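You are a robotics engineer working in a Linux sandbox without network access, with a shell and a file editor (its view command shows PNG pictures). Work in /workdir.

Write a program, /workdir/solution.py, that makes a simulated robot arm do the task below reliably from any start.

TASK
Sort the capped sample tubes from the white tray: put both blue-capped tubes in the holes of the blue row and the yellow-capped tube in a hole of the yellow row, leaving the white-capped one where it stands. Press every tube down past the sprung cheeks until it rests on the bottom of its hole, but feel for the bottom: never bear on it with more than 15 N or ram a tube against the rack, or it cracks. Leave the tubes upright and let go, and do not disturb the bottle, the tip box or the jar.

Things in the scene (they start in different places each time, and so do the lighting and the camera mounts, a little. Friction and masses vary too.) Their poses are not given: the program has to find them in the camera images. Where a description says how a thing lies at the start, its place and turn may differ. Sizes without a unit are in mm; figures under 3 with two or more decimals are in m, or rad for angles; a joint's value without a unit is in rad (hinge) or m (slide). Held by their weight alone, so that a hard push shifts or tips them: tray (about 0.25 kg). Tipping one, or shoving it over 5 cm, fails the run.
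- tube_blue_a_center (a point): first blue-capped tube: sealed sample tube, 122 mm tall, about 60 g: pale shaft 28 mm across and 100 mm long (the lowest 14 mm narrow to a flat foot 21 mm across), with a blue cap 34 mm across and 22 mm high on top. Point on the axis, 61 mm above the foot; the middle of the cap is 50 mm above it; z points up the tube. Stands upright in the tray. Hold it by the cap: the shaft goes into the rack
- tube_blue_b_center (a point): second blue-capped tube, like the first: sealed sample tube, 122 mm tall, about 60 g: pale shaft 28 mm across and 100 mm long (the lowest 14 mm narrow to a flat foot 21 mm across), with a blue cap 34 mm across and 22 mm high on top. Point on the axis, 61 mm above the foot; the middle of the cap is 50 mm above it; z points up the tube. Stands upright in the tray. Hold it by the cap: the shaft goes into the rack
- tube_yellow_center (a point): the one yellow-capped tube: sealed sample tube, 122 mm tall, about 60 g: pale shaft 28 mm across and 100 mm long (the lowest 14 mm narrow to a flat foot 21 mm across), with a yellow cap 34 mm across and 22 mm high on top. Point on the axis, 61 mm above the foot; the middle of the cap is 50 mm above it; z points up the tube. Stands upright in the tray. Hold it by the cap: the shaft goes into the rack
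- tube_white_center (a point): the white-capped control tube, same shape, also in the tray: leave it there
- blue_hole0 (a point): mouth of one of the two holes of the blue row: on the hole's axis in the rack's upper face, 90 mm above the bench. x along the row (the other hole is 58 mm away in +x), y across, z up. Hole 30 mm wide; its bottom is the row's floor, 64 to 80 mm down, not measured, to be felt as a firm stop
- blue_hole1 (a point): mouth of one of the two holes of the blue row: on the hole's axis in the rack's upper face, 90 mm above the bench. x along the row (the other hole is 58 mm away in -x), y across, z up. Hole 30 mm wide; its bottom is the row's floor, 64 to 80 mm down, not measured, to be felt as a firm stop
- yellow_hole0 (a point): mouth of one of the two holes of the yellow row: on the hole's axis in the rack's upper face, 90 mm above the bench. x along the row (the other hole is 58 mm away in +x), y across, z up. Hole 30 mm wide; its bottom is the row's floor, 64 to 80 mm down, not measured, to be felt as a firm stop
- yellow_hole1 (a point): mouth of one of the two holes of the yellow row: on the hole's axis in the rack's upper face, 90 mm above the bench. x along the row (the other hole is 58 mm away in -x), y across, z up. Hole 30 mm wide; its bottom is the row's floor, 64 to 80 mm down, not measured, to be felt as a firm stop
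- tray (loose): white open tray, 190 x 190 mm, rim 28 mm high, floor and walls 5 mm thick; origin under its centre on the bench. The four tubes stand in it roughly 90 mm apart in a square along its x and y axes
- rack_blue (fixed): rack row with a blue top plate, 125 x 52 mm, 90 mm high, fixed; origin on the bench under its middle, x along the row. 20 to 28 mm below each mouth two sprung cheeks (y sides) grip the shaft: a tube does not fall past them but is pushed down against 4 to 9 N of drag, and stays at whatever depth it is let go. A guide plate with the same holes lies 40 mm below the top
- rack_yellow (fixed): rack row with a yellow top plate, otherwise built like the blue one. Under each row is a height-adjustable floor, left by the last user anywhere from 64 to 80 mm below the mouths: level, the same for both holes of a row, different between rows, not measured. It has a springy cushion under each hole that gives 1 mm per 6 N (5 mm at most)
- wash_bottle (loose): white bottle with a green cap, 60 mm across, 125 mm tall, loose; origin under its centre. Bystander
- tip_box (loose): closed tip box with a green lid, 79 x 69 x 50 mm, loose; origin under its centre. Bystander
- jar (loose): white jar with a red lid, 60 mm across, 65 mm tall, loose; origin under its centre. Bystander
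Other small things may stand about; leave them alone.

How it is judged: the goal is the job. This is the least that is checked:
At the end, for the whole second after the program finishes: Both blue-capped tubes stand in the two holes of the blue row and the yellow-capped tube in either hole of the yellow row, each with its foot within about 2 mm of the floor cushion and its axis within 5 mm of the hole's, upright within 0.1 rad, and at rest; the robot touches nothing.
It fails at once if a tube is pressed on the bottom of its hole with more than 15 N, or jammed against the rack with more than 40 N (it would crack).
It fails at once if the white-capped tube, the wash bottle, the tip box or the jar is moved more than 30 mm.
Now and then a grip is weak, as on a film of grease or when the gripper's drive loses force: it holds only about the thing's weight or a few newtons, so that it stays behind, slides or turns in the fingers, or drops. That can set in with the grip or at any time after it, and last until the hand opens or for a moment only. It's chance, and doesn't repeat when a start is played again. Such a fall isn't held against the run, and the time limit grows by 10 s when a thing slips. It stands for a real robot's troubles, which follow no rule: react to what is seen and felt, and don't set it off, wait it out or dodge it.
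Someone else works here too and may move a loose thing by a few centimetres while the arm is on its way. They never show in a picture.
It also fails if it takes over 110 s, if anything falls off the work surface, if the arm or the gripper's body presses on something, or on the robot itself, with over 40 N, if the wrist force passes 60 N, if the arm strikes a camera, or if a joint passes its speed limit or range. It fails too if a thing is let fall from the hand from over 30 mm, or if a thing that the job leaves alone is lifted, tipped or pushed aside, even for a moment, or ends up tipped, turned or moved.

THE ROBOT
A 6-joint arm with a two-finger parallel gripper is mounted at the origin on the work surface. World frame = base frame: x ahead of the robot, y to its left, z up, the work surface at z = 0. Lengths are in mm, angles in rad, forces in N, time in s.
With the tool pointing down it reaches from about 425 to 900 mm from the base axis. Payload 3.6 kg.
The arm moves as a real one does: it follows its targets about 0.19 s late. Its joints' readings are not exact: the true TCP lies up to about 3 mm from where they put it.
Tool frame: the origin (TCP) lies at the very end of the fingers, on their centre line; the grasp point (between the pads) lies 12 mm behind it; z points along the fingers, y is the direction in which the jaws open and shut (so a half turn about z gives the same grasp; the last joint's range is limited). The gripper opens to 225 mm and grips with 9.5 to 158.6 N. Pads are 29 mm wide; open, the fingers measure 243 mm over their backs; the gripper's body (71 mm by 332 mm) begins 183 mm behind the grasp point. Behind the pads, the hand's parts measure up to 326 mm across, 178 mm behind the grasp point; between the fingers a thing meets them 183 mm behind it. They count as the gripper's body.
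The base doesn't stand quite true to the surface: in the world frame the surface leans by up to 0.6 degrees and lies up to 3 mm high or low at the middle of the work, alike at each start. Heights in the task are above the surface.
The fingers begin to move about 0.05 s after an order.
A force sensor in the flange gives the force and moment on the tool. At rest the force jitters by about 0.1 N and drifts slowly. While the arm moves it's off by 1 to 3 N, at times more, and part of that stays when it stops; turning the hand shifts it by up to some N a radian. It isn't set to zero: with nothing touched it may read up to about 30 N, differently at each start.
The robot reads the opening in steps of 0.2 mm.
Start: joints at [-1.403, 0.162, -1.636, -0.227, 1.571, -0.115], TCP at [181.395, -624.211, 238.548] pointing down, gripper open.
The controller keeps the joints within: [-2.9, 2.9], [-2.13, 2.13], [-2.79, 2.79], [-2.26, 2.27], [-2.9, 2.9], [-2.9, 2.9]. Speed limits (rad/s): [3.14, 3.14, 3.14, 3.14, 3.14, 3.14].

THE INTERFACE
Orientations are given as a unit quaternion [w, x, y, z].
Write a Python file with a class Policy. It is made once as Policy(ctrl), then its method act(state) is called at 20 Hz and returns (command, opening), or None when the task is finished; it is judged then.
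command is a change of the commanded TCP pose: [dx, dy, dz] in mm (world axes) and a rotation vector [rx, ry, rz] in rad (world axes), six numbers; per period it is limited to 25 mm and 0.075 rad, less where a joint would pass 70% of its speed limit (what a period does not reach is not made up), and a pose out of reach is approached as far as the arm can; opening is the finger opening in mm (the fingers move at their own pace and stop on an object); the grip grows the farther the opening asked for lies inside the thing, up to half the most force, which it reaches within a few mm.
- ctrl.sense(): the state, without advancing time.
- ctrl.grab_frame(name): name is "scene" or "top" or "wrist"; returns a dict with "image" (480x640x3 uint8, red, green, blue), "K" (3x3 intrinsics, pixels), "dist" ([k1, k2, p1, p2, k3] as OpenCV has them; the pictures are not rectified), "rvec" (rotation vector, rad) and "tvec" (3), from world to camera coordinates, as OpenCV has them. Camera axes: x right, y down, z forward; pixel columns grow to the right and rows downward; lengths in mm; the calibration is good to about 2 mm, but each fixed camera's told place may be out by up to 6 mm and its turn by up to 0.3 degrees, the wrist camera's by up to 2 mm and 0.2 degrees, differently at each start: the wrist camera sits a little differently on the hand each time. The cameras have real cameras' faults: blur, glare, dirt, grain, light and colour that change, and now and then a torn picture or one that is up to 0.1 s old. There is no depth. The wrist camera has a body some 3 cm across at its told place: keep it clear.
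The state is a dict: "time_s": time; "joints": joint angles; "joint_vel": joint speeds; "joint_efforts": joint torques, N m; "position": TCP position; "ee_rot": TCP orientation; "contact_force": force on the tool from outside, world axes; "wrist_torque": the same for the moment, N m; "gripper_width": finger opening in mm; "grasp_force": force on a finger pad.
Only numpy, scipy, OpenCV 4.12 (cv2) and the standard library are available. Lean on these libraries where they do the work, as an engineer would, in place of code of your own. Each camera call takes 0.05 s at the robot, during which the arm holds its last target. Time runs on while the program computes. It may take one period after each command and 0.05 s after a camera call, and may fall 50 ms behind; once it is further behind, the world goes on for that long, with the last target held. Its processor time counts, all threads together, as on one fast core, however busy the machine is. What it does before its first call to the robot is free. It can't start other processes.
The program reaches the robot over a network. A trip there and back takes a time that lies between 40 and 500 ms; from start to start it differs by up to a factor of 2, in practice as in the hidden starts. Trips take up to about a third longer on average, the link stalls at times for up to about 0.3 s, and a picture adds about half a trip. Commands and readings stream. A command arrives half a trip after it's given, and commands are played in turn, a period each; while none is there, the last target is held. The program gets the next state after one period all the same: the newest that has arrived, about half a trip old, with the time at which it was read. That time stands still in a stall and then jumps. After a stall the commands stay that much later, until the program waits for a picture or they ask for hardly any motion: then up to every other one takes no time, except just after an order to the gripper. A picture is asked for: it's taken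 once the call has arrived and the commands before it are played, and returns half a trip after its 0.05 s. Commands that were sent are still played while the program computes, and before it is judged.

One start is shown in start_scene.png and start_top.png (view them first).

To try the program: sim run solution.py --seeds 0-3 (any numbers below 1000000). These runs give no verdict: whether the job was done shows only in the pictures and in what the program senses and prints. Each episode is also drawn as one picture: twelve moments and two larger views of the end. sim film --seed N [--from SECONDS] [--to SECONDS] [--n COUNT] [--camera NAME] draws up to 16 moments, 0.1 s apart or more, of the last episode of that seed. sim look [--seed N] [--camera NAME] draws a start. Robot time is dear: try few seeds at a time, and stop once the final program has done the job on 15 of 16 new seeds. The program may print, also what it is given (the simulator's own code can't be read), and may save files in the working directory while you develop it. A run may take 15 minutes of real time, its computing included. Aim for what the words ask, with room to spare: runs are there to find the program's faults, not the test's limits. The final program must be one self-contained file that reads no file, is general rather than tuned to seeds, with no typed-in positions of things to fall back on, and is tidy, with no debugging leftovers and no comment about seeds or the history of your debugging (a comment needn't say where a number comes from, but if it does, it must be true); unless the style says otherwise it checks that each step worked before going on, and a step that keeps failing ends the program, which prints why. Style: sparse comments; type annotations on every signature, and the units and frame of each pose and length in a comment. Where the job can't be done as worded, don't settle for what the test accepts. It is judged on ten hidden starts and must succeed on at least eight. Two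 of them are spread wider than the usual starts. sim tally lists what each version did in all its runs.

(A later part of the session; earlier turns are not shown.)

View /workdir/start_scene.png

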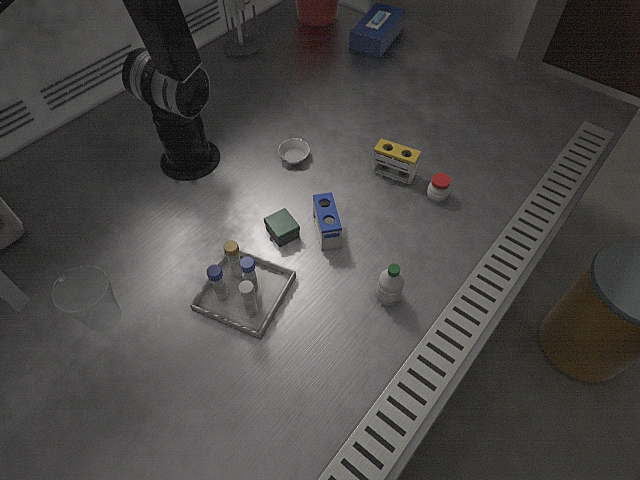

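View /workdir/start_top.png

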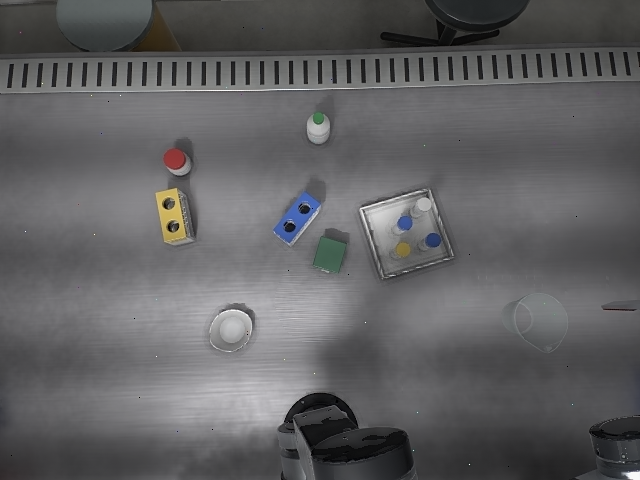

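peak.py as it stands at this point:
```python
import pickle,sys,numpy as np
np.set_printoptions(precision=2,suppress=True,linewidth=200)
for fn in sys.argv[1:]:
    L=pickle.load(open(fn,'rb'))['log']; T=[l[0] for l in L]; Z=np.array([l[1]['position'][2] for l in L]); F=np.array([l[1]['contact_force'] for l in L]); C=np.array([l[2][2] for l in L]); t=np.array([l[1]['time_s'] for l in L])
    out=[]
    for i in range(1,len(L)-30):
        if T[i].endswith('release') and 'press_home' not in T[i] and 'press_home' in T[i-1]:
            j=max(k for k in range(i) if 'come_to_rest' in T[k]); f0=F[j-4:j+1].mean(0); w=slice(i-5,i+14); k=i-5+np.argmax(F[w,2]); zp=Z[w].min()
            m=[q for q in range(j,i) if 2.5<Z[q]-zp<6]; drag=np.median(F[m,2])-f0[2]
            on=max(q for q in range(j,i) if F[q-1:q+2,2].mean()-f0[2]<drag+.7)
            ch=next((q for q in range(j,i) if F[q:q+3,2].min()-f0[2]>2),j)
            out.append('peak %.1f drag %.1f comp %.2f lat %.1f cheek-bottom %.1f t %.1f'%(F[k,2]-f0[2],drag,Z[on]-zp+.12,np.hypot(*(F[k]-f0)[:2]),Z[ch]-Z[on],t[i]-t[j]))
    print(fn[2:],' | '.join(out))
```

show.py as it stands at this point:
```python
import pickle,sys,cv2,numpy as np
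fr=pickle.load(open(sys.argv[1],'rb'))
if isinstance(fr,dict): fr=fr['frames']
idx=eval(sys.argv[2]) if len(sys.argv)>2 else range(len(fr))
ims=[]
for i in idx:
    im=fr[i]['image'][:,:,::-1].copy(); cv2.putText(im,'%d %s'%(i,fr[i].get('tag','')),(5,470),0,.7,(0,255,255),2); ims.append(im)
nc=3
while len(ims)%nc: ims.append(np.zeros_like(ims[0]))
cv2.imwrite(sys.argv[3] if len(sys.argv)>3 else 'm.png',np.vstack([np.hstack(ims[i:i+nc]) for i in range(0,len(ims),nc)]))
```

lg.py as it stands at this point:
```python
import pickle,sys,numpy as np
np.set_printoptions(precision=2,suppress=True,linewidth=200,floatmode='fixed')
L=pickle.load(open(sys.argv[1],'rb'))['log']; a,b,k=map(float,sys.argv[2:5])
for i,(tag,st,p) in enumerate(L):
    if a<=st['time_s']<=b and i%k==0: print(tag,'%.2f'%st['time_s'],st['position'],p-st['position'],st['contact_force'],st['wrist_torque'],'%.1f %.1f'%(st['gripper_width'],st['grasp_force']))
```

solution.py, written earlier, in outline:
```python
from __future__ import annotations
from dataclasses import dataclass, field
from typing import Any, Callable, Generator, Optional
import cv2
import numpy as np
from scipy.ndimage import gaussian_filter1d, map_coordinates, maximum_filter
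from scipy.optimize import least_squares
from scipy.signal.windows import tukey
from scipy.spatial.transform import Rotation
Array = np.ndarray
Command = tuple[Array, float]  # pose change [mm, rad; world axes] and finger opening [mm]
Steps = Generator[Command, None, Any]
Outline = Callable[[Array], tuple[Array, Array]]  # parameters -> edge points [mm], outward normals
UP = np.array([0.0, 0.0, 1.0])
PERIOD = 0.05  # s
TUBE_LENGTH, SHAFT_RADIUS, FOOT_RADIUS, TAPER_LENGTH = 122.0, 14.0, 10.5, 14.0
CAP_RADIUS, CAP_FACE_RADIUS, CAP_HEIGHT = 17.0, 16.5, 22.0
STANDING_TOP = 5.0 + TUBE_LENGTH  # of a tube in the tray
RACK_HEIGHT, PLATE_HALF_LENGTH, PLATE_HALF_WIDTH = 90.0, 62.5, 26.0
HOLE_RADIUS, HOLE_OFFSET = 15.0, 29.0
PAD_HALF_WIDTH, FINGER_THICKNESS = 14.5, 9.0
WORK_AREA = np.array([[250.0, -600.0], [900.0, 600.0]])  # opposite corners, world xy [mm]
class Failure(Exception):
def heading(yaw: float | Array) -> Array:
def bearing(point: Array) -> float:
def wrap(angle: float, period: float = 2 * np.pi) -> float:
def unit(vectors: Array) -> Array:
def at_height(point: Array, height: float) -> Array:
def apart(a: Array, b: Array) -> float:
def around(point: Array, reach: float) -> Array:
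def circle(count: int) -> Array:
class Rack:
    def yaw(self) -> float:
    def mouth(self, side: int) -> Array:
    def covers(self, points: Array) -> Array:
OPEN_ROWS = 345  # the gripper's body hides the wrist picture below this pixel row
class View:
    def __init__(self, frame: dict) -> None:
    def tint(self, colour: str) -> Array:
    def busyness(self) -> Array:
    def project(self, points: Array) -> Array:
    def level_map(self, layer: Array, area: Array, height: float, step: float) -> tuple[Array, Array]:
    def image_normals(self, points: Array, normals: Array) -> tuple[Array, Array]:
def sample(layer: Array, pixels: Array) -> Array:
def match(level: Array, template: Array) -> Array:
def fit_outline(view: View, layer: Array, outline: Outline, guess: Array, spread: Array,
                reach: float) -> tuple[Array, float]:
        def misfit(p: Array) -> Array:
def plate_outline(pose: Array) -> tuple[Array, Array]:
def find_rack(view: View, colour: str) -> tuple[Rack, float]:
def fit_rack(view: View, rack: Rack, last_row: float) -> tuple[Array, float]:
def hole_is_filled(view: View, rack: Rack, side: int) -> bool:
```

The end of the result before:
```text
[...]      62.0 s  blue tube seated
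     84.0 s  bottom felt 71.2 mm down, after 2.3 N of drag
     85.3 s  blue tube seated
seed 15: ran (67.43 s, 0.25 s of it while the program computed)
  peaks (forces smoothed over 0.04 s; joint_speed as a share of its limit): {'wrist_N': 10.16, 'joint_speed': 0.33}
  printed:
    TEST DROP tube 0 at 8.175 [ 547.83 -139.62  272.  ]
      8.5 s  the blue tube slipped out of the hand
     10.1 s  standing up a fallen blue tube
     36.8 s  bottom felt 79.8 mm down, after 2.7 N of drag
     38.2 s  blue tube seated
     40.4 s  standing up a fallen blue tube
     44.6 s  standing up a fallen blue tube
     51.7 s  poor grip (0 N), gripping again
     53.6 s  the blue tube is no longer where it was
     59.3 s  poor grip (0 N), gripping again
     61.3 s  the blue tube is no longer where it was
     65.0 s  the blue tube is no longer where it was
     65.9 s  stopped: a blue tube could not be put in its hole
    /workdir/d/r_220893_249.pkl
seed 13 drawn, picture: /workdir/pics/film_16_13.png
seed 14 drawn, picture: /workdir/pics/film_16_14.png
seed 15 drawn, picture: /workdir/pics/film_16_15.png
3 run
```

```bash
cd /workdir; python3 an.py d/r_220893_293.pkl p | awk '$1>45 && $1<93'; python3 an.py d/r_220893_249.pkl n | grep -v fit_rack | cut -c1-150; python3 peak.py d/r_220893*.pkl; python3 show.py d/r_220893_249.pkl '[2,5,6,7,8,9,10,11,12]' m.png
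```

View /workdir/m.png

View /workdir/pics/film_16_13.png

```text
Traceback (most recent call last):
  File "/workdir/an.py", line 3, in <module>
    D=pickle.load(open(sys.argv[1],'rb')); L=D['log']
ModuleNotFoundError: No module named 'program'
Traceback (most recent call last):
  File "/workdir/an.py", line 3, in <module>
    D=pickle.load(open(sys.argv[1],'rb')); L=D['log']
ModuleNotFoundError: No module named 'program'
Traceback (most recent call last):
  File "/workdir/peak.py", line 4, in <module>
    L=pickle.load(open(fn,'rb'))['log']; T=[l[0] for l in L]; Z=np.array([l[1]['position'][2] for l in L]); F=np.array([l[1]['contact_force'] for l in L]); C=np.array([l[2][2] for l in L]); t=np.array([l[1]['time_s'] for l in L])
      ~~~~~~~~~~~^^^^^^^^^^^^^^^
ModuleNotFoundError: No module named 'program'
Traceback (most recent call last):
  File "/workdir/show.py", line 2, in <module>
    fr=pickle.load(open(sys.argv[1],'rb'))
ModuleNotFoundError: No module named 'program'
```

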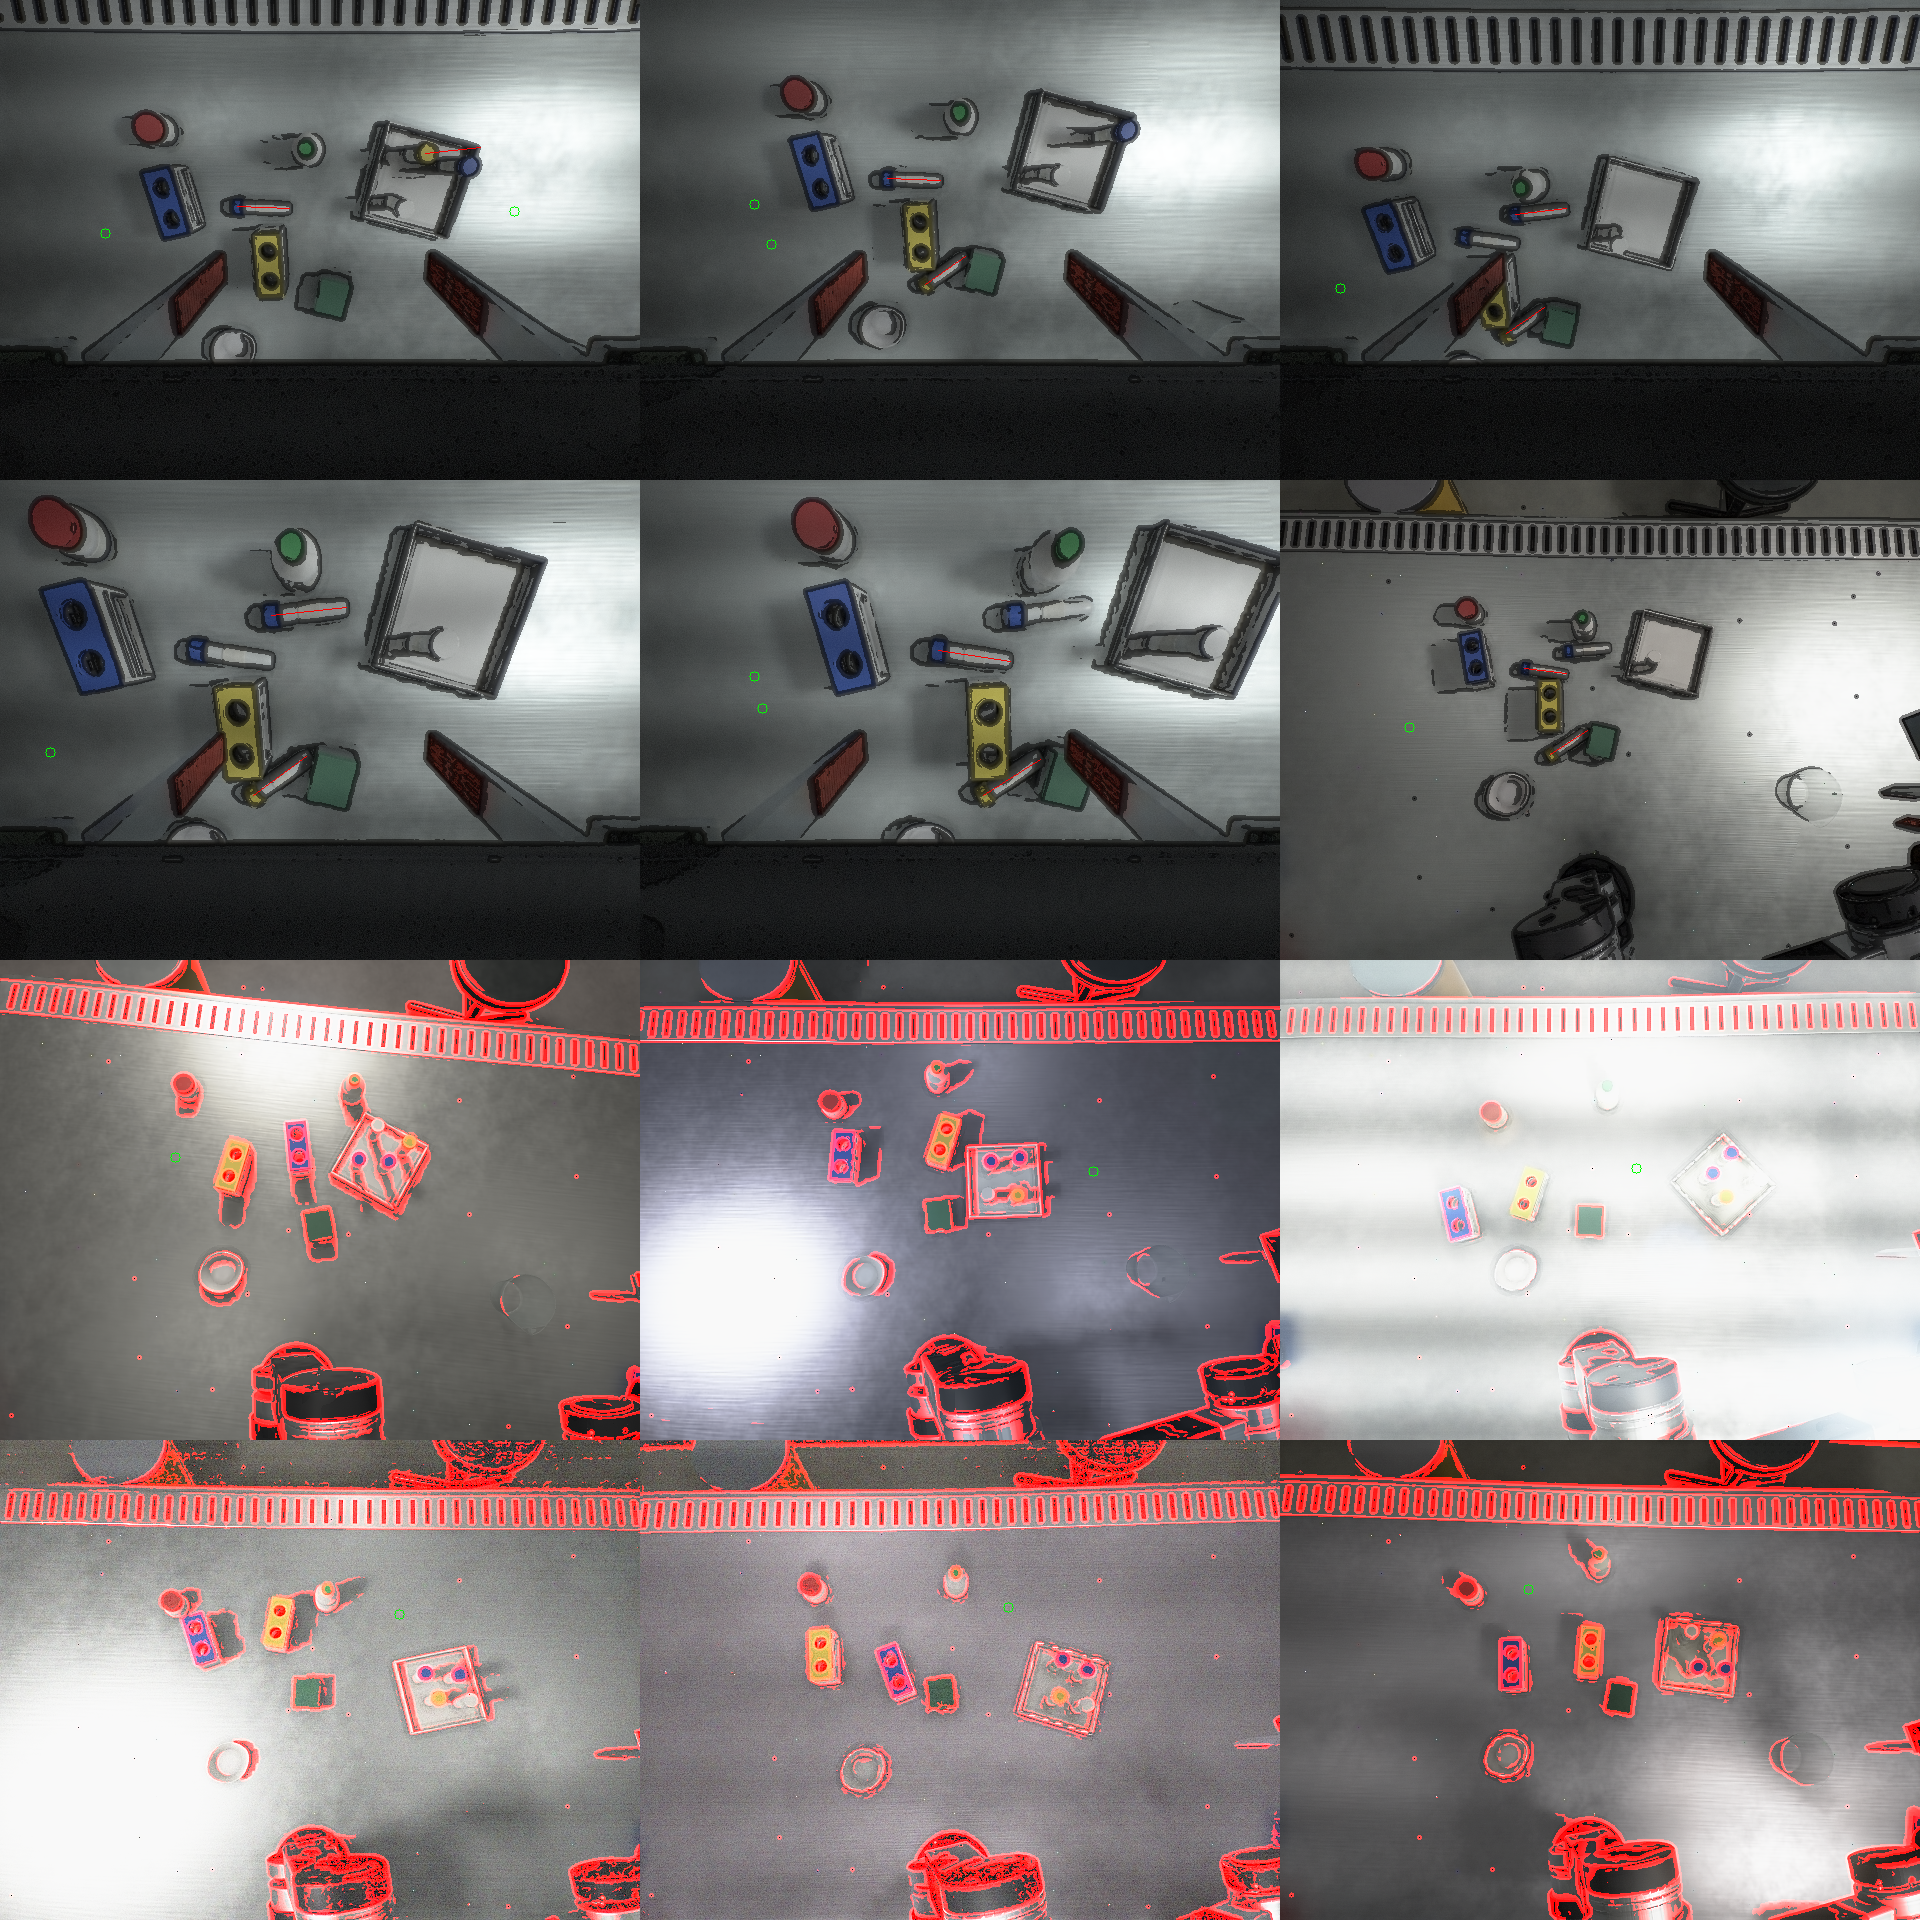

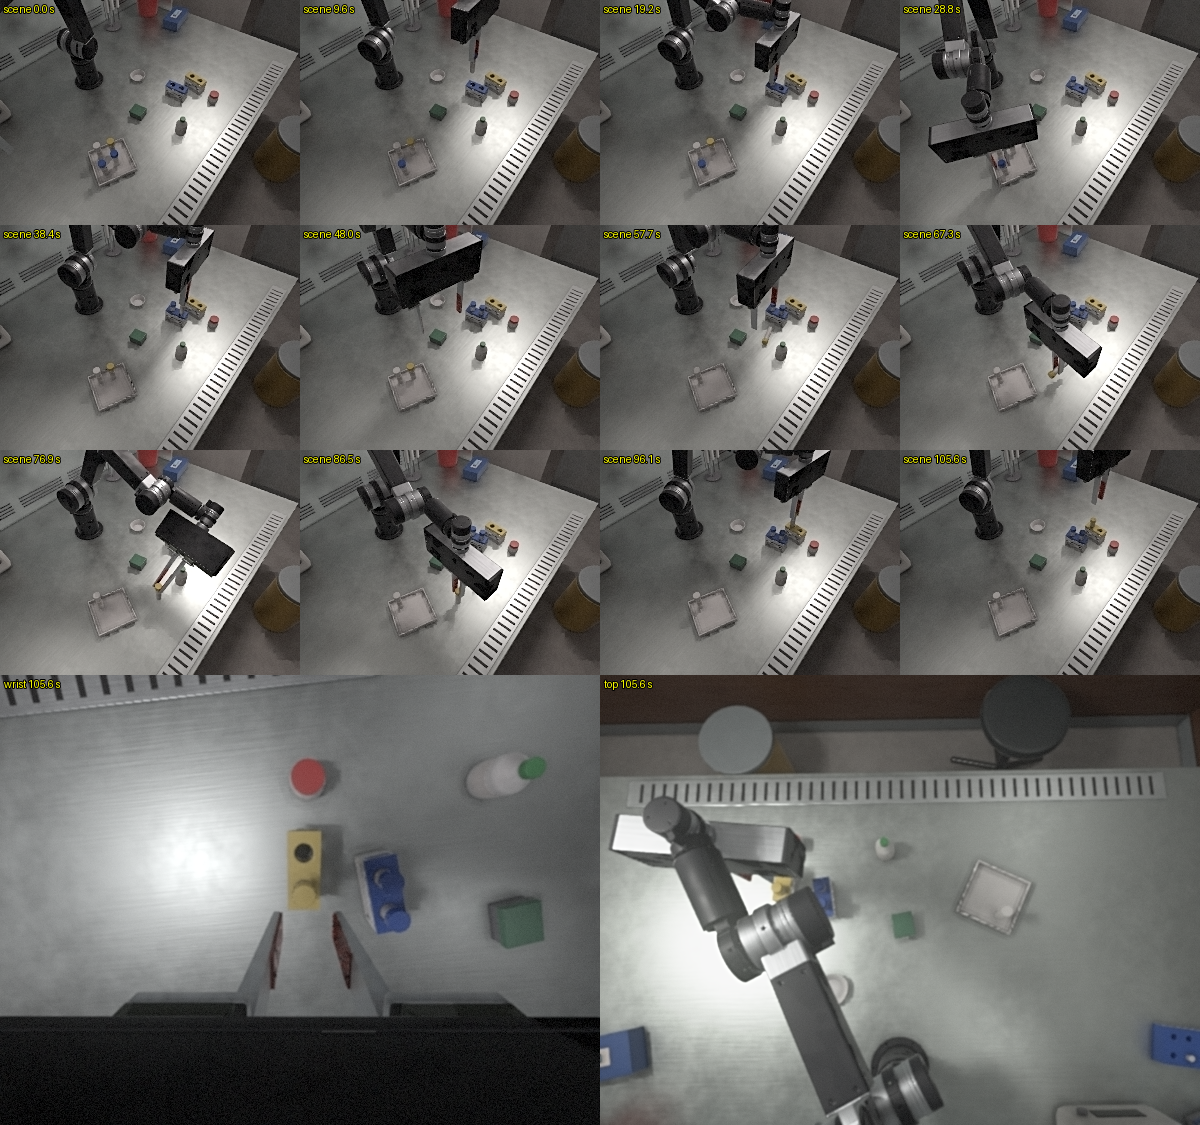

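```bash
cd /workdir; echo "from solution import *" > program.py; python3 an.py d/r_220893_293.pkl p | awk '$1>45 && $1<93'; python3 an.py d/r_220893_249.pkl n | grep -v fit_rack | cut -c1-150; python3 peak.py d/r_220893*.pkl; python3 show.py d/r_220893_249.pkl '[2,5,6,7,8,9,10,14,15,16,17,18]' m.png
```

View /workdir/m.png

```text
45.4 /insert/insert/press_home
45.4 /release
45.7 /move_to_height/move
46.6 /find_tube/move
48.5 /find_tube/look
48.8 /find_tube/move
50.2 /grip_cap/look
50.6 /grip_cap/move
51.0 /grip_cap/move_to_height/move
51.7 /grip_cap/grip
52.0 /grip_cap/grip/look
52.5 /insert/insert/line_up/move_to_height/move
53.6 /insert/insert/line_up/move
55.1 /release
55.2 /move_to_height/move
55.2 /find_tube/move
56.2 /find_tube/look
56.5 /find_tube/stand_up/lay_at/move
57.7 /find_tube/stand_up/lay_at/look
58.0 /find_tube/stand_up/lay_at/move
60.5 /find_tube/stand_up/lay_at/grip_lying/move_to_height/move
61.7 /find_tube/stand_up/lay_at/grip_lying/feel_down/come_to_rest
62.2 /find_tube/stand_up/lay_at/grip_lying/feel_down
63.0 /find_tube/stand_up/lay_at/grip_lying/grip
63.2 /find_tube/stand_up/lay_at/grip_lying/grip/look
63.7 /find_tube/stand_up/lay_at/move_to_height/move
64.9 /find_tube/stand_up/lay_at/move
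66.1 /find_tube/stand_up/lay_at/move_to_height/move
67.3 /find_tube/stand_up/lay_at
67.6 /find_tube/stand_up/lay_at/release
68.0 /find_tube/stand_up/move_to_height/move
68.6 /find_tube/stand_up/move
69.9 /find_tube/stand_up/look
70.3 /find_tube/stand_up/move
70.9 /find_tube/stand_up/grip_lying/move_to_height/move
71.5 /find_tube/stand_up/grip_lying/feel_down/come_to_rest
72.0 /find_tube/stand_up/grip_lying/feel_down
72.8 /find_tube/stand_up/grip_lying/grip
73.1 /find_tube/stand_up/grip_lying/grip/look
73.5 /find_tube/stand_up/move_to_height/move
74.4 /find_tube/stand_up/move
77.3 /find_tube/stand_up/feel_down/come_to_rest
77.9 /find_tube/stand_up/feel_down
81.3 /find_tube/stand_up
81.5 /find_tube/stand_up/release
81.8 /find_tube/stand_up/move_to_height/move
82.7 /find_tube/stand_up/move
84.4 /grip_cap/look
84.7 /grip_cap/move
85.2 /grip_cap/move_to_height/move
85.9 /grip_cap/grip
86.2 /grip_cap/grip/look
86.6 /insert/insert/line_up/move_to_height/move
87.9 /insert/insert/line_up/move
89.6 /insert/insert/line_up/look
90.1 /insert/insert/line_up/hold_above/move
91.1 /insert/insert/line_up/look
91.5 /insert/insert/line_up/hold_above/move
91.9 /insert/insert/come_to_rest
92.1 /insert/insert/press_home/run
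1 top 0.6 find_rack (Rack(colour='blue', pose=array([628.66, 258.93,  -0.17])), 0.8963738679885864)
1 top 0.6 find_rack (Rack(colour='yellow', pose=array([458.  , 112.  ,  -0.13])), 0.8828281164169312)
1 top 0.6 find_caps [array([ 544., -180.,  127.]), array([ 475., -195.,  127.])]
1 top 0.6 find_caps [array([469., -96., 127.])]
2 wrist 3.2 find_caps [array([ 476., -192.,  127.]), array([ 545., -180.,  127.])]
2 wrist 3.2 find_caps [array([ 476., -192.,  127.]), array([ 545., -180.,  127.])]
2 wrist 3.2 find_caps [array([470., -96., 127.])]
2 wrist 3.2 find_white_cap [555. -98. 127.]
3 wrist 4.9 find_caps [array([ 546., -179.,  127.])]
3 wrist 4.9 fit_cap (array([ 544.45, -178.85,  127.  ]), 1.0)
4 wrist 6.9 fit_cap (array([ 544.48, -178.45,  127.  ]), 0.7666666666666667)
5 wrist 10.1 find_caps [array([ 475.  , -195.13,  127.  ])]
5 wrist 10.1 find_lying_cap [ 584.95 -236.92   17.  ]
5 wrist 10.1 find_clear_spot [ 585. -375.    0.]
6 wrist 11.8 find_caps [array([ 600.95, -241.92,  127.  ])]
6 wrist 11.8 find_lying_cap None
7 wrist 13.7 find_caps [array([ 474.18, -192.14,  127.  ]), array([ 594.18, -237.14,  127.  ])]
7 wrist 13.7 find_lying_cap None
7 wrist 13.7 find_caps [array([ 474.18, -192.14,  127.  ]), array([ 594.18, -237.14,  127.  ])]
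7 wrist 13.7 find_caps [array([471.18, -96.14, 127.  ])]
7 wrist 13.7 find_white_cap [ 569.68 -126.64  127.  ]
8 wrist 15.5 find_caps [array([ 472.18, -194.14,  127.  ])]
8 wrist 15.5 fit_cap (array([ 472.56, -193.86,  127.  ]), 0.9666666666666667)
9 wrist 17.4 fit_cap (array([ 472.46, -194.19,  127.  ]), 0.8)
10 wrist 20.8 fit_cap (array([582.2 , 261.71, 297.72]), 0.8333333333333334)
11 wrist 22.3 fit_foot (array([600.69, 263.92, 106.09]), 0.92)
12 wrist 40.4 find_caps []
12 wrist 40.4 find_lying_cap [ 588.01 -236.92   17.  ]
12 wrist 40.4 find_clear_spot [ 590. -375.    0.]
13 wrist 42.1 find_caps []
13 wrist 42.1 find_lying_cap [ 580.35 -232.42   17.  ]
14 wrist 42.7 find_caps [array([ 602.35, -240.42,  127.  ])]
14 wrist 42.7 find_lying_cap None
15 wrist 44.6 find_caps []
15 wrist 44.6 find_lying_cap [ 582.98 -233.07   17.  ]
15 wrist 44.6 find_clear_spot [ 585. -370.    0.]
16 wrist 46.0 find_caps [array([ 601.98, -241.07,  127.  ])]
16 wrist 46.0 find_lying_cap None
17 wrist 47.9 find_caps [array([ 595.16, -237.24,  127.  ])]
17 wrist 47.9 find_lying_cap None
17 wrist 47.9 find_caps [array([ 595.16, -237.24,  127.  ])]
17 wrist 47.9 find_caps [array([469.16, -96.24, 127.  ])]
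17 wrist 47.9 find_white_cap [ 690.66 -333.74  127.  ]
18 wrist 49.6 find_caps [array([ 605.16, -242.24,  127.  ])]
18 wrist 49.6 fit_cap (array([ 608.77, -245.02,  127.  ]), 0.43333333333333335)
19 wrist 51.7 fit_cap (array([ 614.38, -241.16,  127.  ]), 0.4666666666666667)
20 wrist 53.6 find_caps []
21 wrist 55.7 find_caps [array([ 599.46, -239.93,  127.  ])]
21 wrist 55.7 find_lying_cap None
21 wrist 55.7 find_caps [array([ 599.46, -239.93,  127.  ])]
21 wrist 55.7 find_caps [array([470.46, -95.93, 127.  ])]
21 wrist 55.7 find_white_cap [ 694.96 -334.93  127.  ]
22 wrist 57.4 find_caps [array([ 606.46, -241.93,  127.  ])]
22 wrist 57.4 fit_cap (array([ 609.51, -245.5 ,  127.  ]), 0.43333333333333335)
23 wrist 59.3 fit_cap (array([ 614.44, -240.53,  127.  ]), 0.4)
24 wrist 61.3 find_caps []
25 wrist 63.3 find_caps [array([ 597.18, -237.49,  127.  ])]
25 wrist 63.3 find_lying_cap None
25 wrist 63.3 find_caps [array([ 597.18, -237.49,  127.  ])]
25 wrist 63.3 find_caps [array([471.18, -96.49, 127.  ])]
25 wrist 63.3 find_white_cap [ 692.68 -333.99  127.  ]
26 wrist 65.0 find_caps []
r_220893_249.pkl peak 10.7 drag 2.8 comp 1.25 lat 4.6 cheek-bottom 46.5 t 14.1
r_220893_293.pkl peak 11.2 drag 2.9 comp 2.64 lat 3.8 cheek-bottom 37.7 t 10.5 | peak 10.6 drag 3.4 comp 1.92 lat 5.1 cheek-bottom 38.2 t 10.3
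r_220893_725.pkl peak 10.2 drag 2.3 comp 1.51 lat 2.6 cheek-bottom 35.6 t 10.5 | peak 9.5 drag 2.2 comp 1.87 lat 3.0 cheek-bottom 37.6 t 11.1
```

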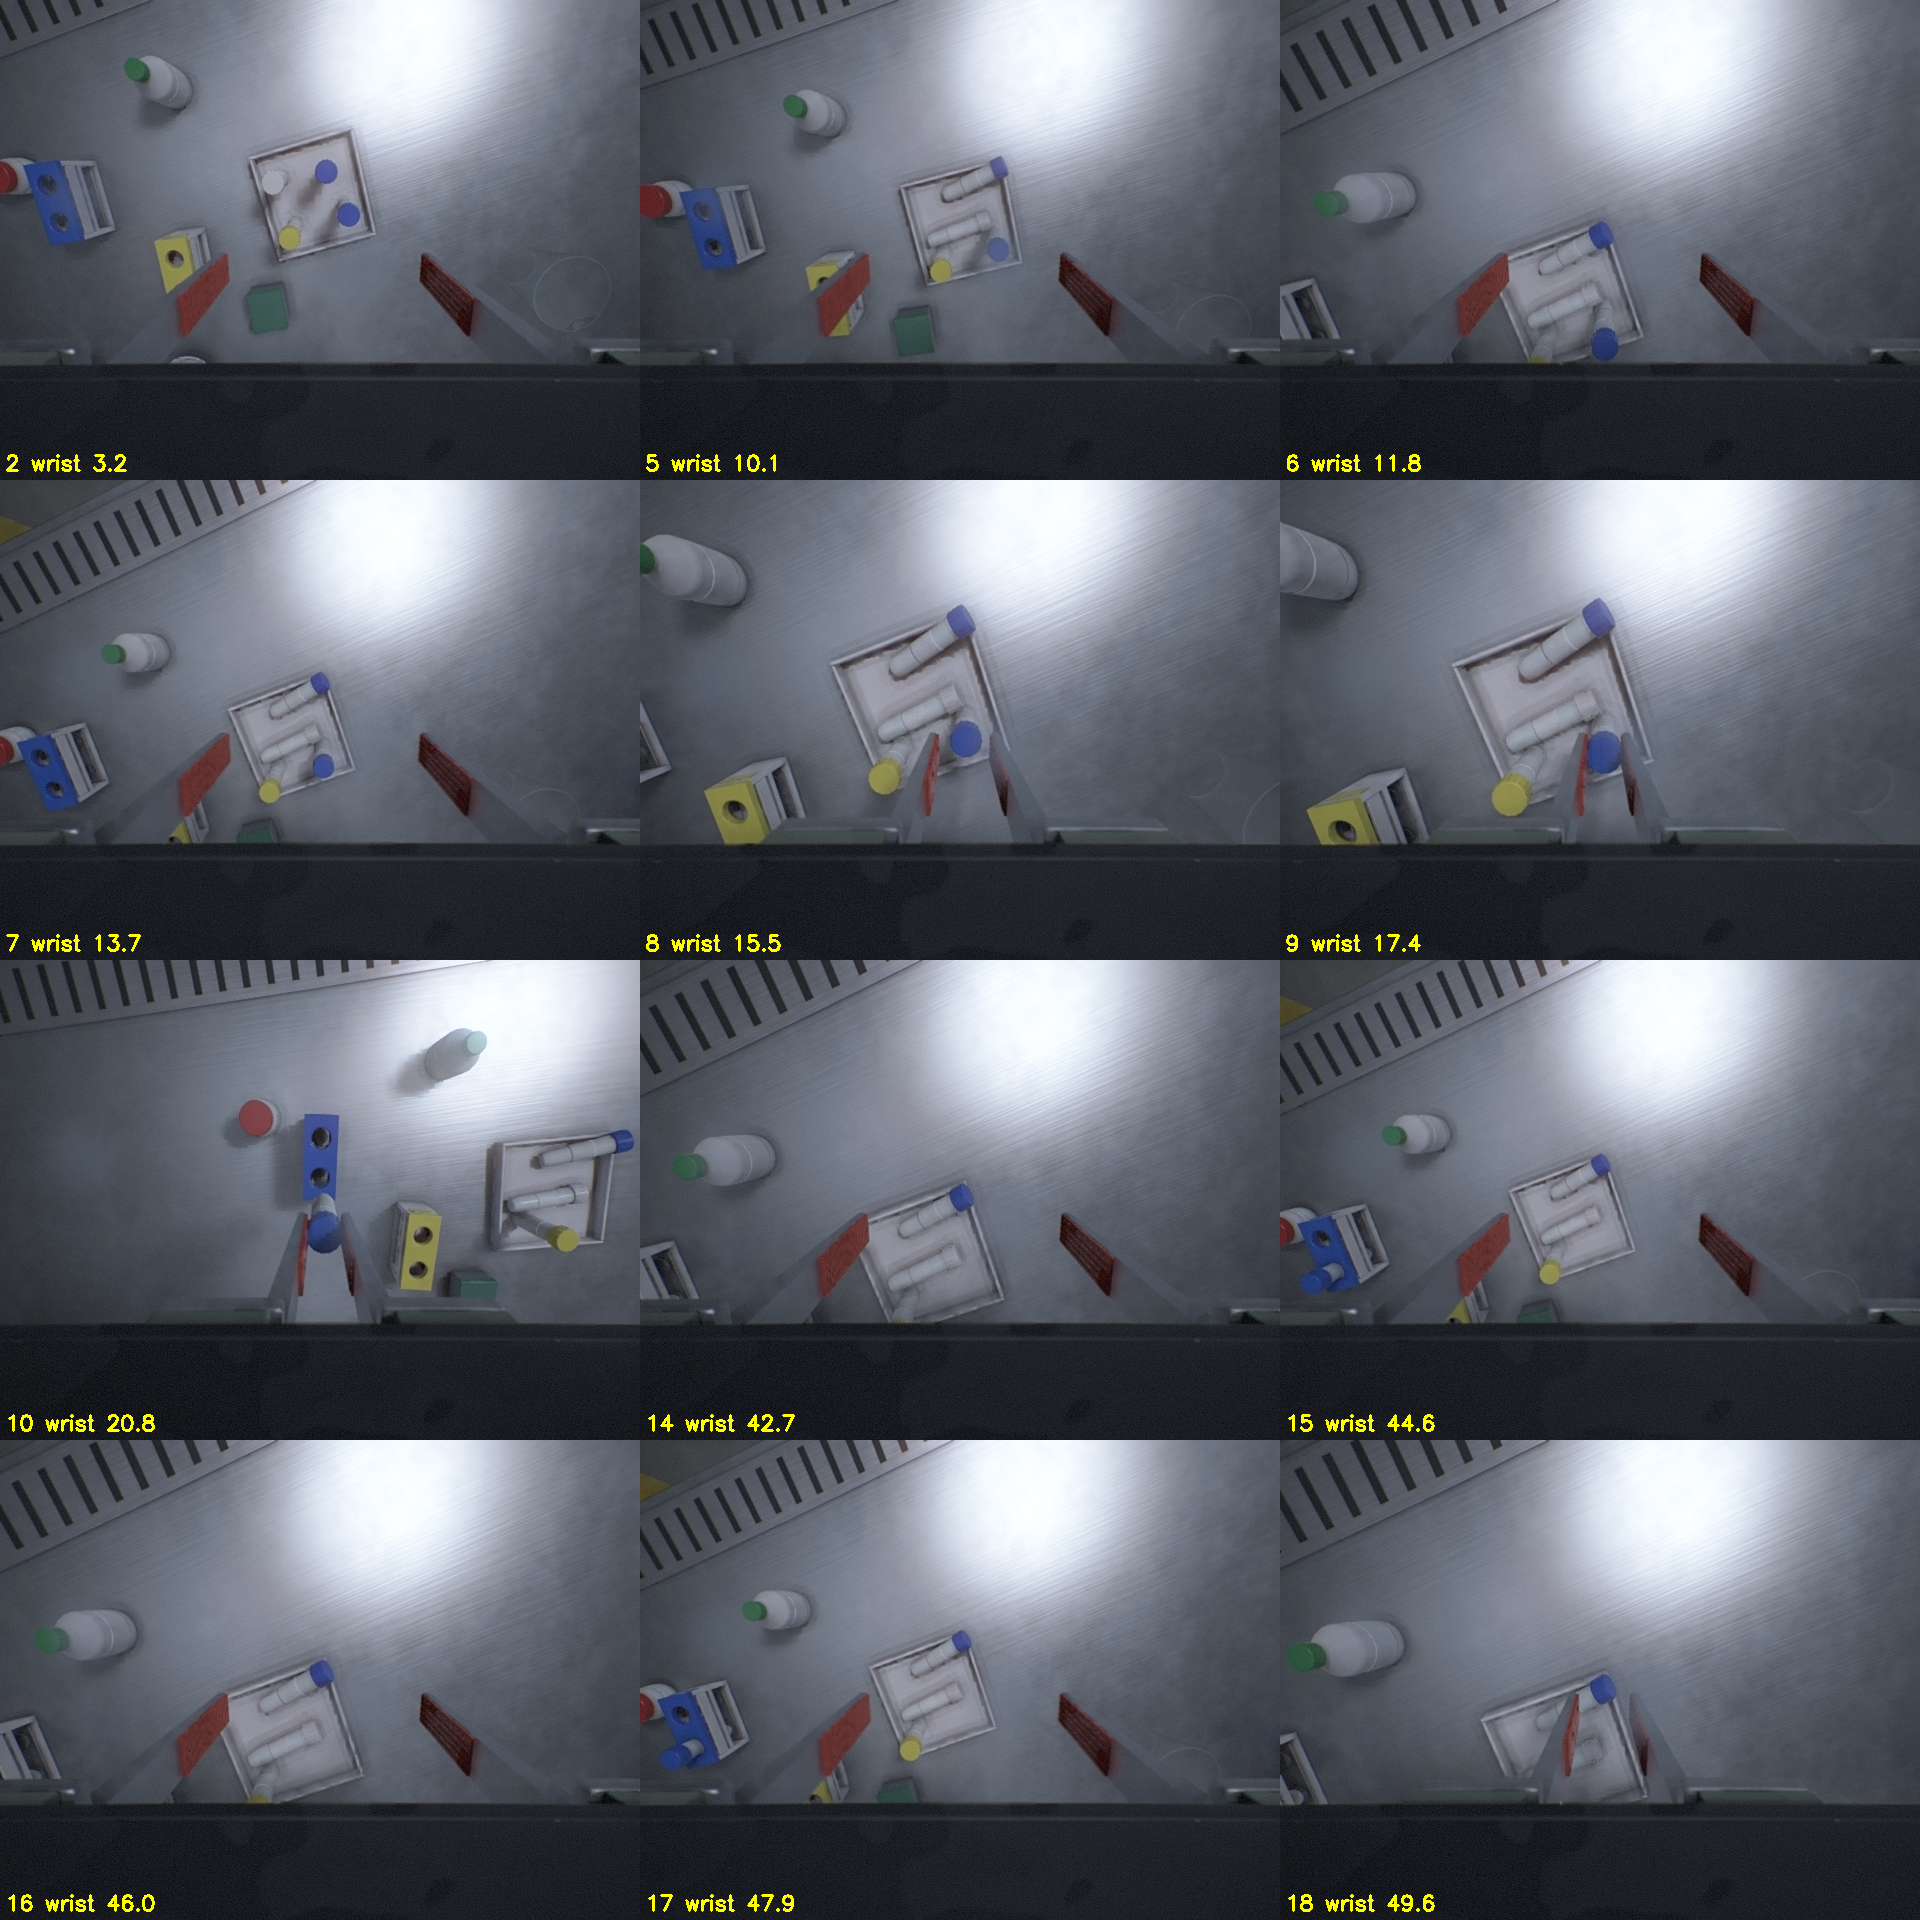

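```bash
cd /workdir; cat > t6.py <<'E'
from solution import *
import pickle,glob
np.set_printoptions(precision=0,suppress=True,linewidth=200)
for fn in sorted(glob.glob('d/r_2*.pkl')):
    D=pickle.load(open(fn,'rb')); fr=D['frames']; racks={c:find_rack(View(fr[1]),c)[0] for c in('blue','yellow')}
    idx=sorted({i for i,n,r in D['notes'] if n=='find_caps' and i>1}|({6,11,16,17,18} if '220095' in fn else set()))
    o=[]
    for i in idx:
        v=View(fr[i])
        for c,r in racks.items():
            for cap in find_caps(v,r,around(v.centre,250)):
                top,sh=fit_cap(v,c,cap,np.eye(3)[:2]); nm=heading(bearing(top-v.centre)+np.linspace(-1.9,1.9,30))
                p,s2=fit_outline(v,v.chroma[c],lambda p:(top+[p[0],p[1],0]+p[2]*nm,nm),np.array([0,0,16.5]),np.full(3,10.),3.)
                o.append('%d%s%s:%.2f/%.1f/%.2f'%(i,c[0],cap[:2].astype(int),sh,p[2],s2))
    print(fn,' '.join(o))
E
python3 t6.py;  python3 an.py d/r_220893_725.pkl p | awk '$1<48 && NR%1==0' | tr '\n' ';' | sed 's#/find_tube##g'; python3 lg.py d/r_220893_293.pkl 77.5 82 4 | cut -c1-140
```

```text
d/r_219668_1330.pkl 2b[ 480 -169]:1.00/16.3/1.00 2b[ 549 -139]:1.00/16.3/1.00 2y[498 -85]:1.00/16.2/1.00 3b[ 548 -141]:1.00/16.5/1.00 8b[ 480 -168]:1.00/16.3/1.00 8y[498 -84]:1.00/16.2/1.00 9b[ 481 -170]:1.00/16.3/1.00 9y[499 -86]:1.00/16.3/1.00 14y[498 -84]:1.00/16.2/1.00 15y[496 -86]:1.00/16.2/1.00
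d/r_219668_250.pkl 2b[ 522 -105]:1.00/16.1/1.00 2b[ 531 -177]:1.00/16.3/1.00 2y[ 438 -168]:1.00/16.1/1.00 3b[ 531 -175]:1.00/16.4/1.00 3b[ 522 -103]:1.00/16.4/1.00 8b[ 531 -176]:1.00/16.2/1.00 8y[ 438 -170]:1.00/16.2/1.00 9b[ 534 -172]:1.00/16.4/1.00 9y[ 441 -166]:1.00/16.6/1.00 14y[ 438 -170]:1.00/16.2/1.00 15y[ 439 -167]:1.00/16.2/1.00
d/r_219830_578.pkl 2b[ 462 -326]:1.00/16.5/1.00 2b[ 489 -269]:1.00/16.4/1.00 2y[ 402 -257]:1.00/16.5/1.00 3b[ 489 -267]:1.00/16.7/1.00 3b[ 462 -324]:1.00/16.7/1.00 3y[ 399 -258]:0.70/13.8/0.60 8b[ 463 -327]:1.00/16.5/1.00 8y[ 403 -258]:1.00/16.5/1.00 9b[ 462 -327]:1.00/16.7/1.00 9y[ 402 -258]:0.93/16.2/0.93 14y[ 403 -256]:1.00/16.3/1.00 15y[ 403 -254]:1.00/16.3/1.00
d/r_219831_26.pkl 2b[ 465 -253]:1.00/16.6/1.00 2b[ 462 -319]:1.00/16.4/1.00 2y[ 534 -304]:1.00/16.4/1.00 3b[ 462 -319]:1.00/16.7/1.00 3b[ 465 -250]:1.00/16.5/1.00 3y[ 534 -301]:1.00/16.5/1.00 8b[ 463 -317]:1.00/16.4/1.00 8y[ 535 -302]:1.00/16.4/1.00 9b[ 466 -318]:1.00/16.6/1.00 11b[ 466 -318]:1.00/16.7/1.00 16y[ 535 -302]:1.00/16.2/1.00 17y[ 534 -303]:0.77/15.6/1.00
d/r_219831_314.pkl 2b[ 547 -167]:1.00/16.6/1.00 2b[544 -92]:1.00/16.7/1.00 2y[ 598 -212]:0.87/15.9/1.00 3b[545 -95]:1.00/16.6/1.00 3b[ 545 -167]:1.00/16.8/1.00 3y[ 599 -212]:0.90/16.4/0.93 8b[ 547 -165]:1.00/16.7/1.00 8y[ 598 -210]:0.93/16.0/1.00 9b[ 546 -166]:1.00/16.7/1.00 9y[ 600 -211]:1.00/16.1/1.00 14y[ 599 -210]:0.90/15.9/1.00 15y[ 601 -211]:1.00/16.2/1.00 17y[ 601 -212]:1.00/16.1/1.00
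d/r_219831_581.pkl 2b[ 463 -264]:1.00/16.3/1.00 2b[ 460 -345]:1.00/16.5/1.00 2y[ 406 -294]:1.00/16.0/1.00 3b[ 464 -265]:1.00/16.8/1.00 3y[ 407 -292]:1.00/16.4/1.00 8b[ 460 -345]:1.00/16.5/1.00 8y[ 406 -294]:1.00/16.1/1.00 9b[ 460 -345]:1.00/16.8/1.00 9y[ 403 -297]:0.67/16.5/0.67 14y[ 403 -293]:1.00/16.1/1.00 15y[ 403 -294]:1.00/16.2/1.00
d/r_219903_877.pkl 2b[ 525 -323]:1.00/16.2/1.00 2b[ 474 -275]:1.00/16.4/1.00 2y[ 417 -305]:1.00/16.3/1.00 3b[ 476 -278]:1.00/16.6/1.00 3b[ 524 -323]:1.00/16.5/1.00 8b[ 526 -322]:1.00/16.1/1.00 8y[ 418 -304]:1.00/16.2/1.00 9b[ 524 -324]:1.00/16.5/1.00 9y[ 419 -306]:1.00/16.1/1.00 14y[ 418 -304]:1.00/16.3/1.00 15y[ 418 -306]:1.00/16.3/1.00
d/r_220095_472.pkl 2b[ 645 -245]:1.00/16.4/1.00 2b[ 564 -230]:1.00/16.4/1.00 2y[ 666 -173]:1.00/16.4/1.00 3b[ 564 -230]:1.00/16.6/1.00 3b[ 645 -245]:1.00/16.7/1.00 3y[ 666 -173]:1.00/16.4/1.00 6y[ 665 -170]:1.00/16.2/1.00 7b[ 646 -246]:1.00/16.4/1.00 7y[ 667 -171]:1.00/16.4/1.00 8b[ 645 -246]:1.00/16.5/1.00 8y[ 666 -174]:1.00/16.0/0.93 11y[381 102]:0.67/13.9/0.90 12b[ 646 -246]:1.00/16.3/1.00 13b[ 646 -246]:1.00/16.6/1.00
d/r_220893_249.pkl 2b[ 545 -179]:1.00/16.6/1.00 2b[ 473 -194]:1.00/16.7/1.00 2y[470 -95]:1.00/16.1/1.00 3b[ 545 -179]:1.00/16.8/1.00 5b[ 473 -192]:1.00/16.8/1.00 5y[467 -96]:1.00/16.6/1.00 6b[ 601 -241]:0.50/13.0/0.87 6b[ 472 -193]:0.93/16.8/1.00 7b[ 472 -192]:1.00/16.9/1.00 7y[469 -96]:1.00/16.6/1.00 8b[ 473 -195]:0.97/16.8/1.00 8y[467 -96]:1.00/16.6/1.00 12y[468 -94]:1.00/16.1/1.00 14b[ 602 -239]:0.47/13.1/0.83 15b[ 595 -237]:0.63/13.3/0.93 15y[469 -93]:1.00/16.6/1.00 17y[470 -96]:1.00/16.7/1.00 20b[ 607 -241]:0.40/13.0/0.80 21b[ 598 -237]:0.63/13.6/0.93 21y[469 -93]:1.00/16.8/1.00 24b[ 608 -242]:0.40/13.1/0.87 25b[ 598 -238]:0.63/13.5/0.90 25y[469 -94]:1.00/16.7/1.00 26b[ 604 -240]:0.50/12.9/0.83
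d/r_220893_293.pkl 2b[ 557 -381]:1.00/16.4/1.00 2b[ 566 -312]:1.00/16.2/1.00 2y[ 509 -279]:1.00/16.2/1.00 2y[ 371 -423]:0.33/21.1/0.57 3b[ 564 -312]:1.00/16.6/1.00 3b[ 555 -381]:1.00/16.6/1.00 3y[ 507 -279]:1.00/16.2/1.00 7b[ 558 -382]:1.00/16.3/1.00 7y[ 510 -280]:1.00/16.2/1.00 7y[ 372 -418]:0.30/21.0/0.57 8b[ 555 -381]:1.00/16.5/1.00 12y[ 507 -280]:1.00/16.2/1.00 12y[ 372 -421]:0.27/21.3/0.57 13y[ 510 -279]:1.00/16.4/1.00 20y[ 681 -134]:1.00/16.0/1.00
d/r_220893_725.pkl 2b[ 591 -112]:1.00/16.3/1.00 2b[ 531 -127]:1.00/16.5/1.00 2y[ 570 -175]:1.00/16.1/1.00 3b[ 590 -111]:1.00/16.6/1.00 3b[ 533 -129]:1.00/16.7/1.00 3y[ 572 -177]:1.00/16.4/1.00 5b[ 592 -110]:1.00/16.4/1.00 5y[ 571 -176]:1.00/16.0/1.00 6b[ 590 -111]:1.00/16.4/1.00 6y[ 572 -174]:1.00/16.4/1.00 7b[ 590 -110]:1.00/16.4/1.00 7y[ 572 -176]:1.00/16.3/1.00 11b[693 188]:1.00/16.3/1.00 15b[ 591 -110]:1.00/16.4/1.00 15y[ 570 -173]:1.00/16.2/1.00 16b[ 593 -110]:1.00/16.4/1.00 20y[ 572 -174]:1.00/16.2/1.00 21y[ 570 -174]:1.00/16.2/1.00
0.2 /move;2.6 /look;2.9 /move;4.2 /grip_cap/look;4.5 /grip_cap/move;5.0 /grip_cap/move_to_height/move;5.7 /grip_cap/grip;6.0 /grip_cap/grip/look;6.4 /insert/insert/line_up/move_to_height/move;7.7 /insert/insert/line_up/move;8.3 /release;8.4 /move_to_height/move;8.4 /move;9.2 /look;9.5 /stand_up/lay_at/move;10.8 /stand_up/lay_at/look;11.8 /stand_up/lay_at/move;14.0 /stand_up/lay_at/grip_lying/move_to_height/move;15.2 /stand_up/lay_at/grip_lying/feel_down/come_to_rest;15.9 /stand_up/lay_at/grip_lying/feel_down;20.8 /stand_up/lay_at/grip_lying/grip;21.0 /stand_up/lay_at/grip_lying/grip/look;21.5 /stand_up/lay_at/move_to_height/move;22.8 /stand_up/lay_at/move;24.0 /stand_up/lay_at/move_to_height/move;25.3 /stand_up/lay_at;25.5 /stand_up/lay_at/release;25.9 /stand_up/move_to_height/move;26.5 /stand_up/move;27.8 /stand_up/look;28.2 /stand_up/move;28.8 /stand_up/grip_lying/move_to_height/move;29.5 /stand_up/grip_lying/feel_down/come_to_rest;30.2 /stand_up/grip_lying/feel_down;31.1 /stand_up/grip_lying/grip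;31.4 /stand_up/grip_lying/grip/look;31.9 /stand_up/move_to_height/move;32.8 /stand_up/move;35.6 /stand_up/feel_down/come_to_rest;36.3 /stand_up/feel_down;38.7 /stand_up;38.9 /stand_up/release;39.2 /stand_up/move_to_height/move;40.1 /stand_up/move;41.7 /grip_cap/look;42.1 /grip_cap/move;42.6 /grip_cap/move_to_height/move;43.4 /grip_cap/grip;43.6 /grip_cap/grip/look;44.1 /insert/insert/line_up/move_to_height/move;45.4 /insert/insert/line_up/move;47.7 /insert/insert/line_up/look;/find_tube/stand_up/feel_down/come_to_rest 77.55 [ 680.23 -140.34  116.30] [-0.97  0.26 -3.48] [-1.91 29.89  3.57] [ 4.03 -0.43  0.09] 32.7 
/find_tube/stand_up/feel_down/come_to_rest 77.75 [ 679.66 -140.35  113.92] [-0.41  0.26 -1.11] [-1.36 30.22  3.89] [ 3.96 -0.42  0.11] 32.7 
/find_tube/stand_up/feel_down 77.94 [ 679.44 -140.36  113.54] [-0.19  0.27 -1.86] [-1.77 29.87  4.12] [ 3.93 -0.42  0.11] 32.7 79.3
/find_tube/stand_up/feel_down 78.15 [ 679.35 -140.37  113.35] [-0.10  0.28 -2.32] [-1.75 30.44  3.94] [ 3.92 -0.42  0.10] 32.7 79.3
/find_tube/stand_up/feel_down 78.36 [ 679.27 -140.38  112.11] [-0.02  0.29 -2.08] [-1.46 30.28  4.21] [ 3.95 -0.43  0.10] 32.7 79.3
/find_tube/stand_up/feel_down 78.54 [ 679.29 -140.37  111.46] [-0.03  0.28 -2.23] [-1.42 30.88  3.86] [ 3.94 -0.43  0.13] 32.7 79.3
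/find_tube/stand_up/feel_down 78.74 [ 679.28 -140.37  110.50] [-0.02  0.28 -2.16] [-1.21 30.28  4.29] [ 3.96 -0.42  0.11] 32.7 79.3
/find_tube/stand_up/feel_down 78.94 [ 679.28 -140.37  109.68] [-0.03  0.28 -2.19] [-1.56 30.10  4.04] [ 3.95 -0.42  0.12] 32.7 79.3
/find_tube/stand_up/feel_down 79.16 [ 679.28 -140.37  108.71] [-0.03  0.28 -2.13] [-1.94 30.73  4.08] [ 3.95 -0.41  0.10] 32.7 79.3
/find_tube/stand_up/feel_down 79.34 [ 679.28 -140.37  107.92] [-0.03  0.29 -2.17] [-2.34 30.43  3.82] [ 3.94 -0.42  0.13] 32.7 79.3
/find_tube/stand_up/feel_down 79.55 [ 679.28 -140.38  107.00] [-0.02  0.29 -2.16] [-1.92 30.24  4.17] [ 3.94 -0.42  0.12] 32.7 79.3
/find_tube/stand_up/feel_down 79.75 [ 679.28 -140.37  106.14] [-0.03  0.28 -2.17] [-1.99 30.24  4.11] [ 3.93 -0.42  0.12] 32.7 79.3
/find_tube/stand_up/feel_down 79.93 [ 679.28 -140.37  105.32] [-0.03  0.28 -2.21] [-1.81 30.44  4.35] [ 3.95 -0.42  0.11] 32.7 79.3
/find_tube/stand_up/feel_down 80.14 [ 679.28 -140.38  104.41] [-0.02  0.29 -2.18] [-1.58 30.10  4.27] [ 3.94 -0.43  0.12] 32.7 79.3
/find_tube/stand_up/feel_down 80.27 [ 679.28 -140.37  103.88] [-0.03  0.28 -2.32] [-2.03 30.66  3.53] [ 3.94 -0.42  0.13] 32.7 79.3
/find_tube/stand_up/feel_down 80.54 [ 679.27 -140.38  102.73] [-0.02  0.29 -2.21] [-2.09 30.96  3.88] [ 3.96 -0.40  0.14] 32.7 79.3
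/find_tube/stand_up/feel_down 80.74 [ 679.29 -140.37  101.92] [-0.04  0.28 -2.20] [-2.46 30.59  3.98] [ 3.95 -0.41  0.13] 32.7 79.3
/find_tube/stand_up/feel_down 80.96 [ 679.27 -140.37  100.91] [-0.02  0.29 -2.14] [-2.20 30.22  3.94] [ 3.96 -0.42  0.12] 32.7 79.3
/find_tube/stand_up/feel_down 81.13 [ 679.28 -140.37  100.17] [-0.03  0.29 -2.21] [-1.87 30.64  4.52] [ 3.90 -0.41  0.08] 32.7 79.3
/find_tube/stand_up 81.35 [ 679.82 -140.82  100.13] [-0.57  0.73  0.01] [-3.07 30.98  9.92] [ 2.45  0.23 -0.23] 32.7 79.2
/find_tube/stand_up/release 81.54 [ 680.16 -141.02  100.12] [-0.91  0.93  0.02] [-3.52 31.55 11.85] [ 2.03  0.45 -0.37] 32.7 79.2
/find_tube/stand_up/release 81.75 [ 680.08 -140.98   99.99] [-0.83  0.89  0.15] [-2.18 30.71  2.12] [ 4.10 -0.41  0.10] 35.5 0.0
/find_tube/stand_up/move_to_height/move 81.95 [ 680.11 -140.99  100.02] [-0.86  0.90  4.83] [-1.34 30.60  4.69] [ 3.78 -0.40  0.12] 49.5 0.0
```

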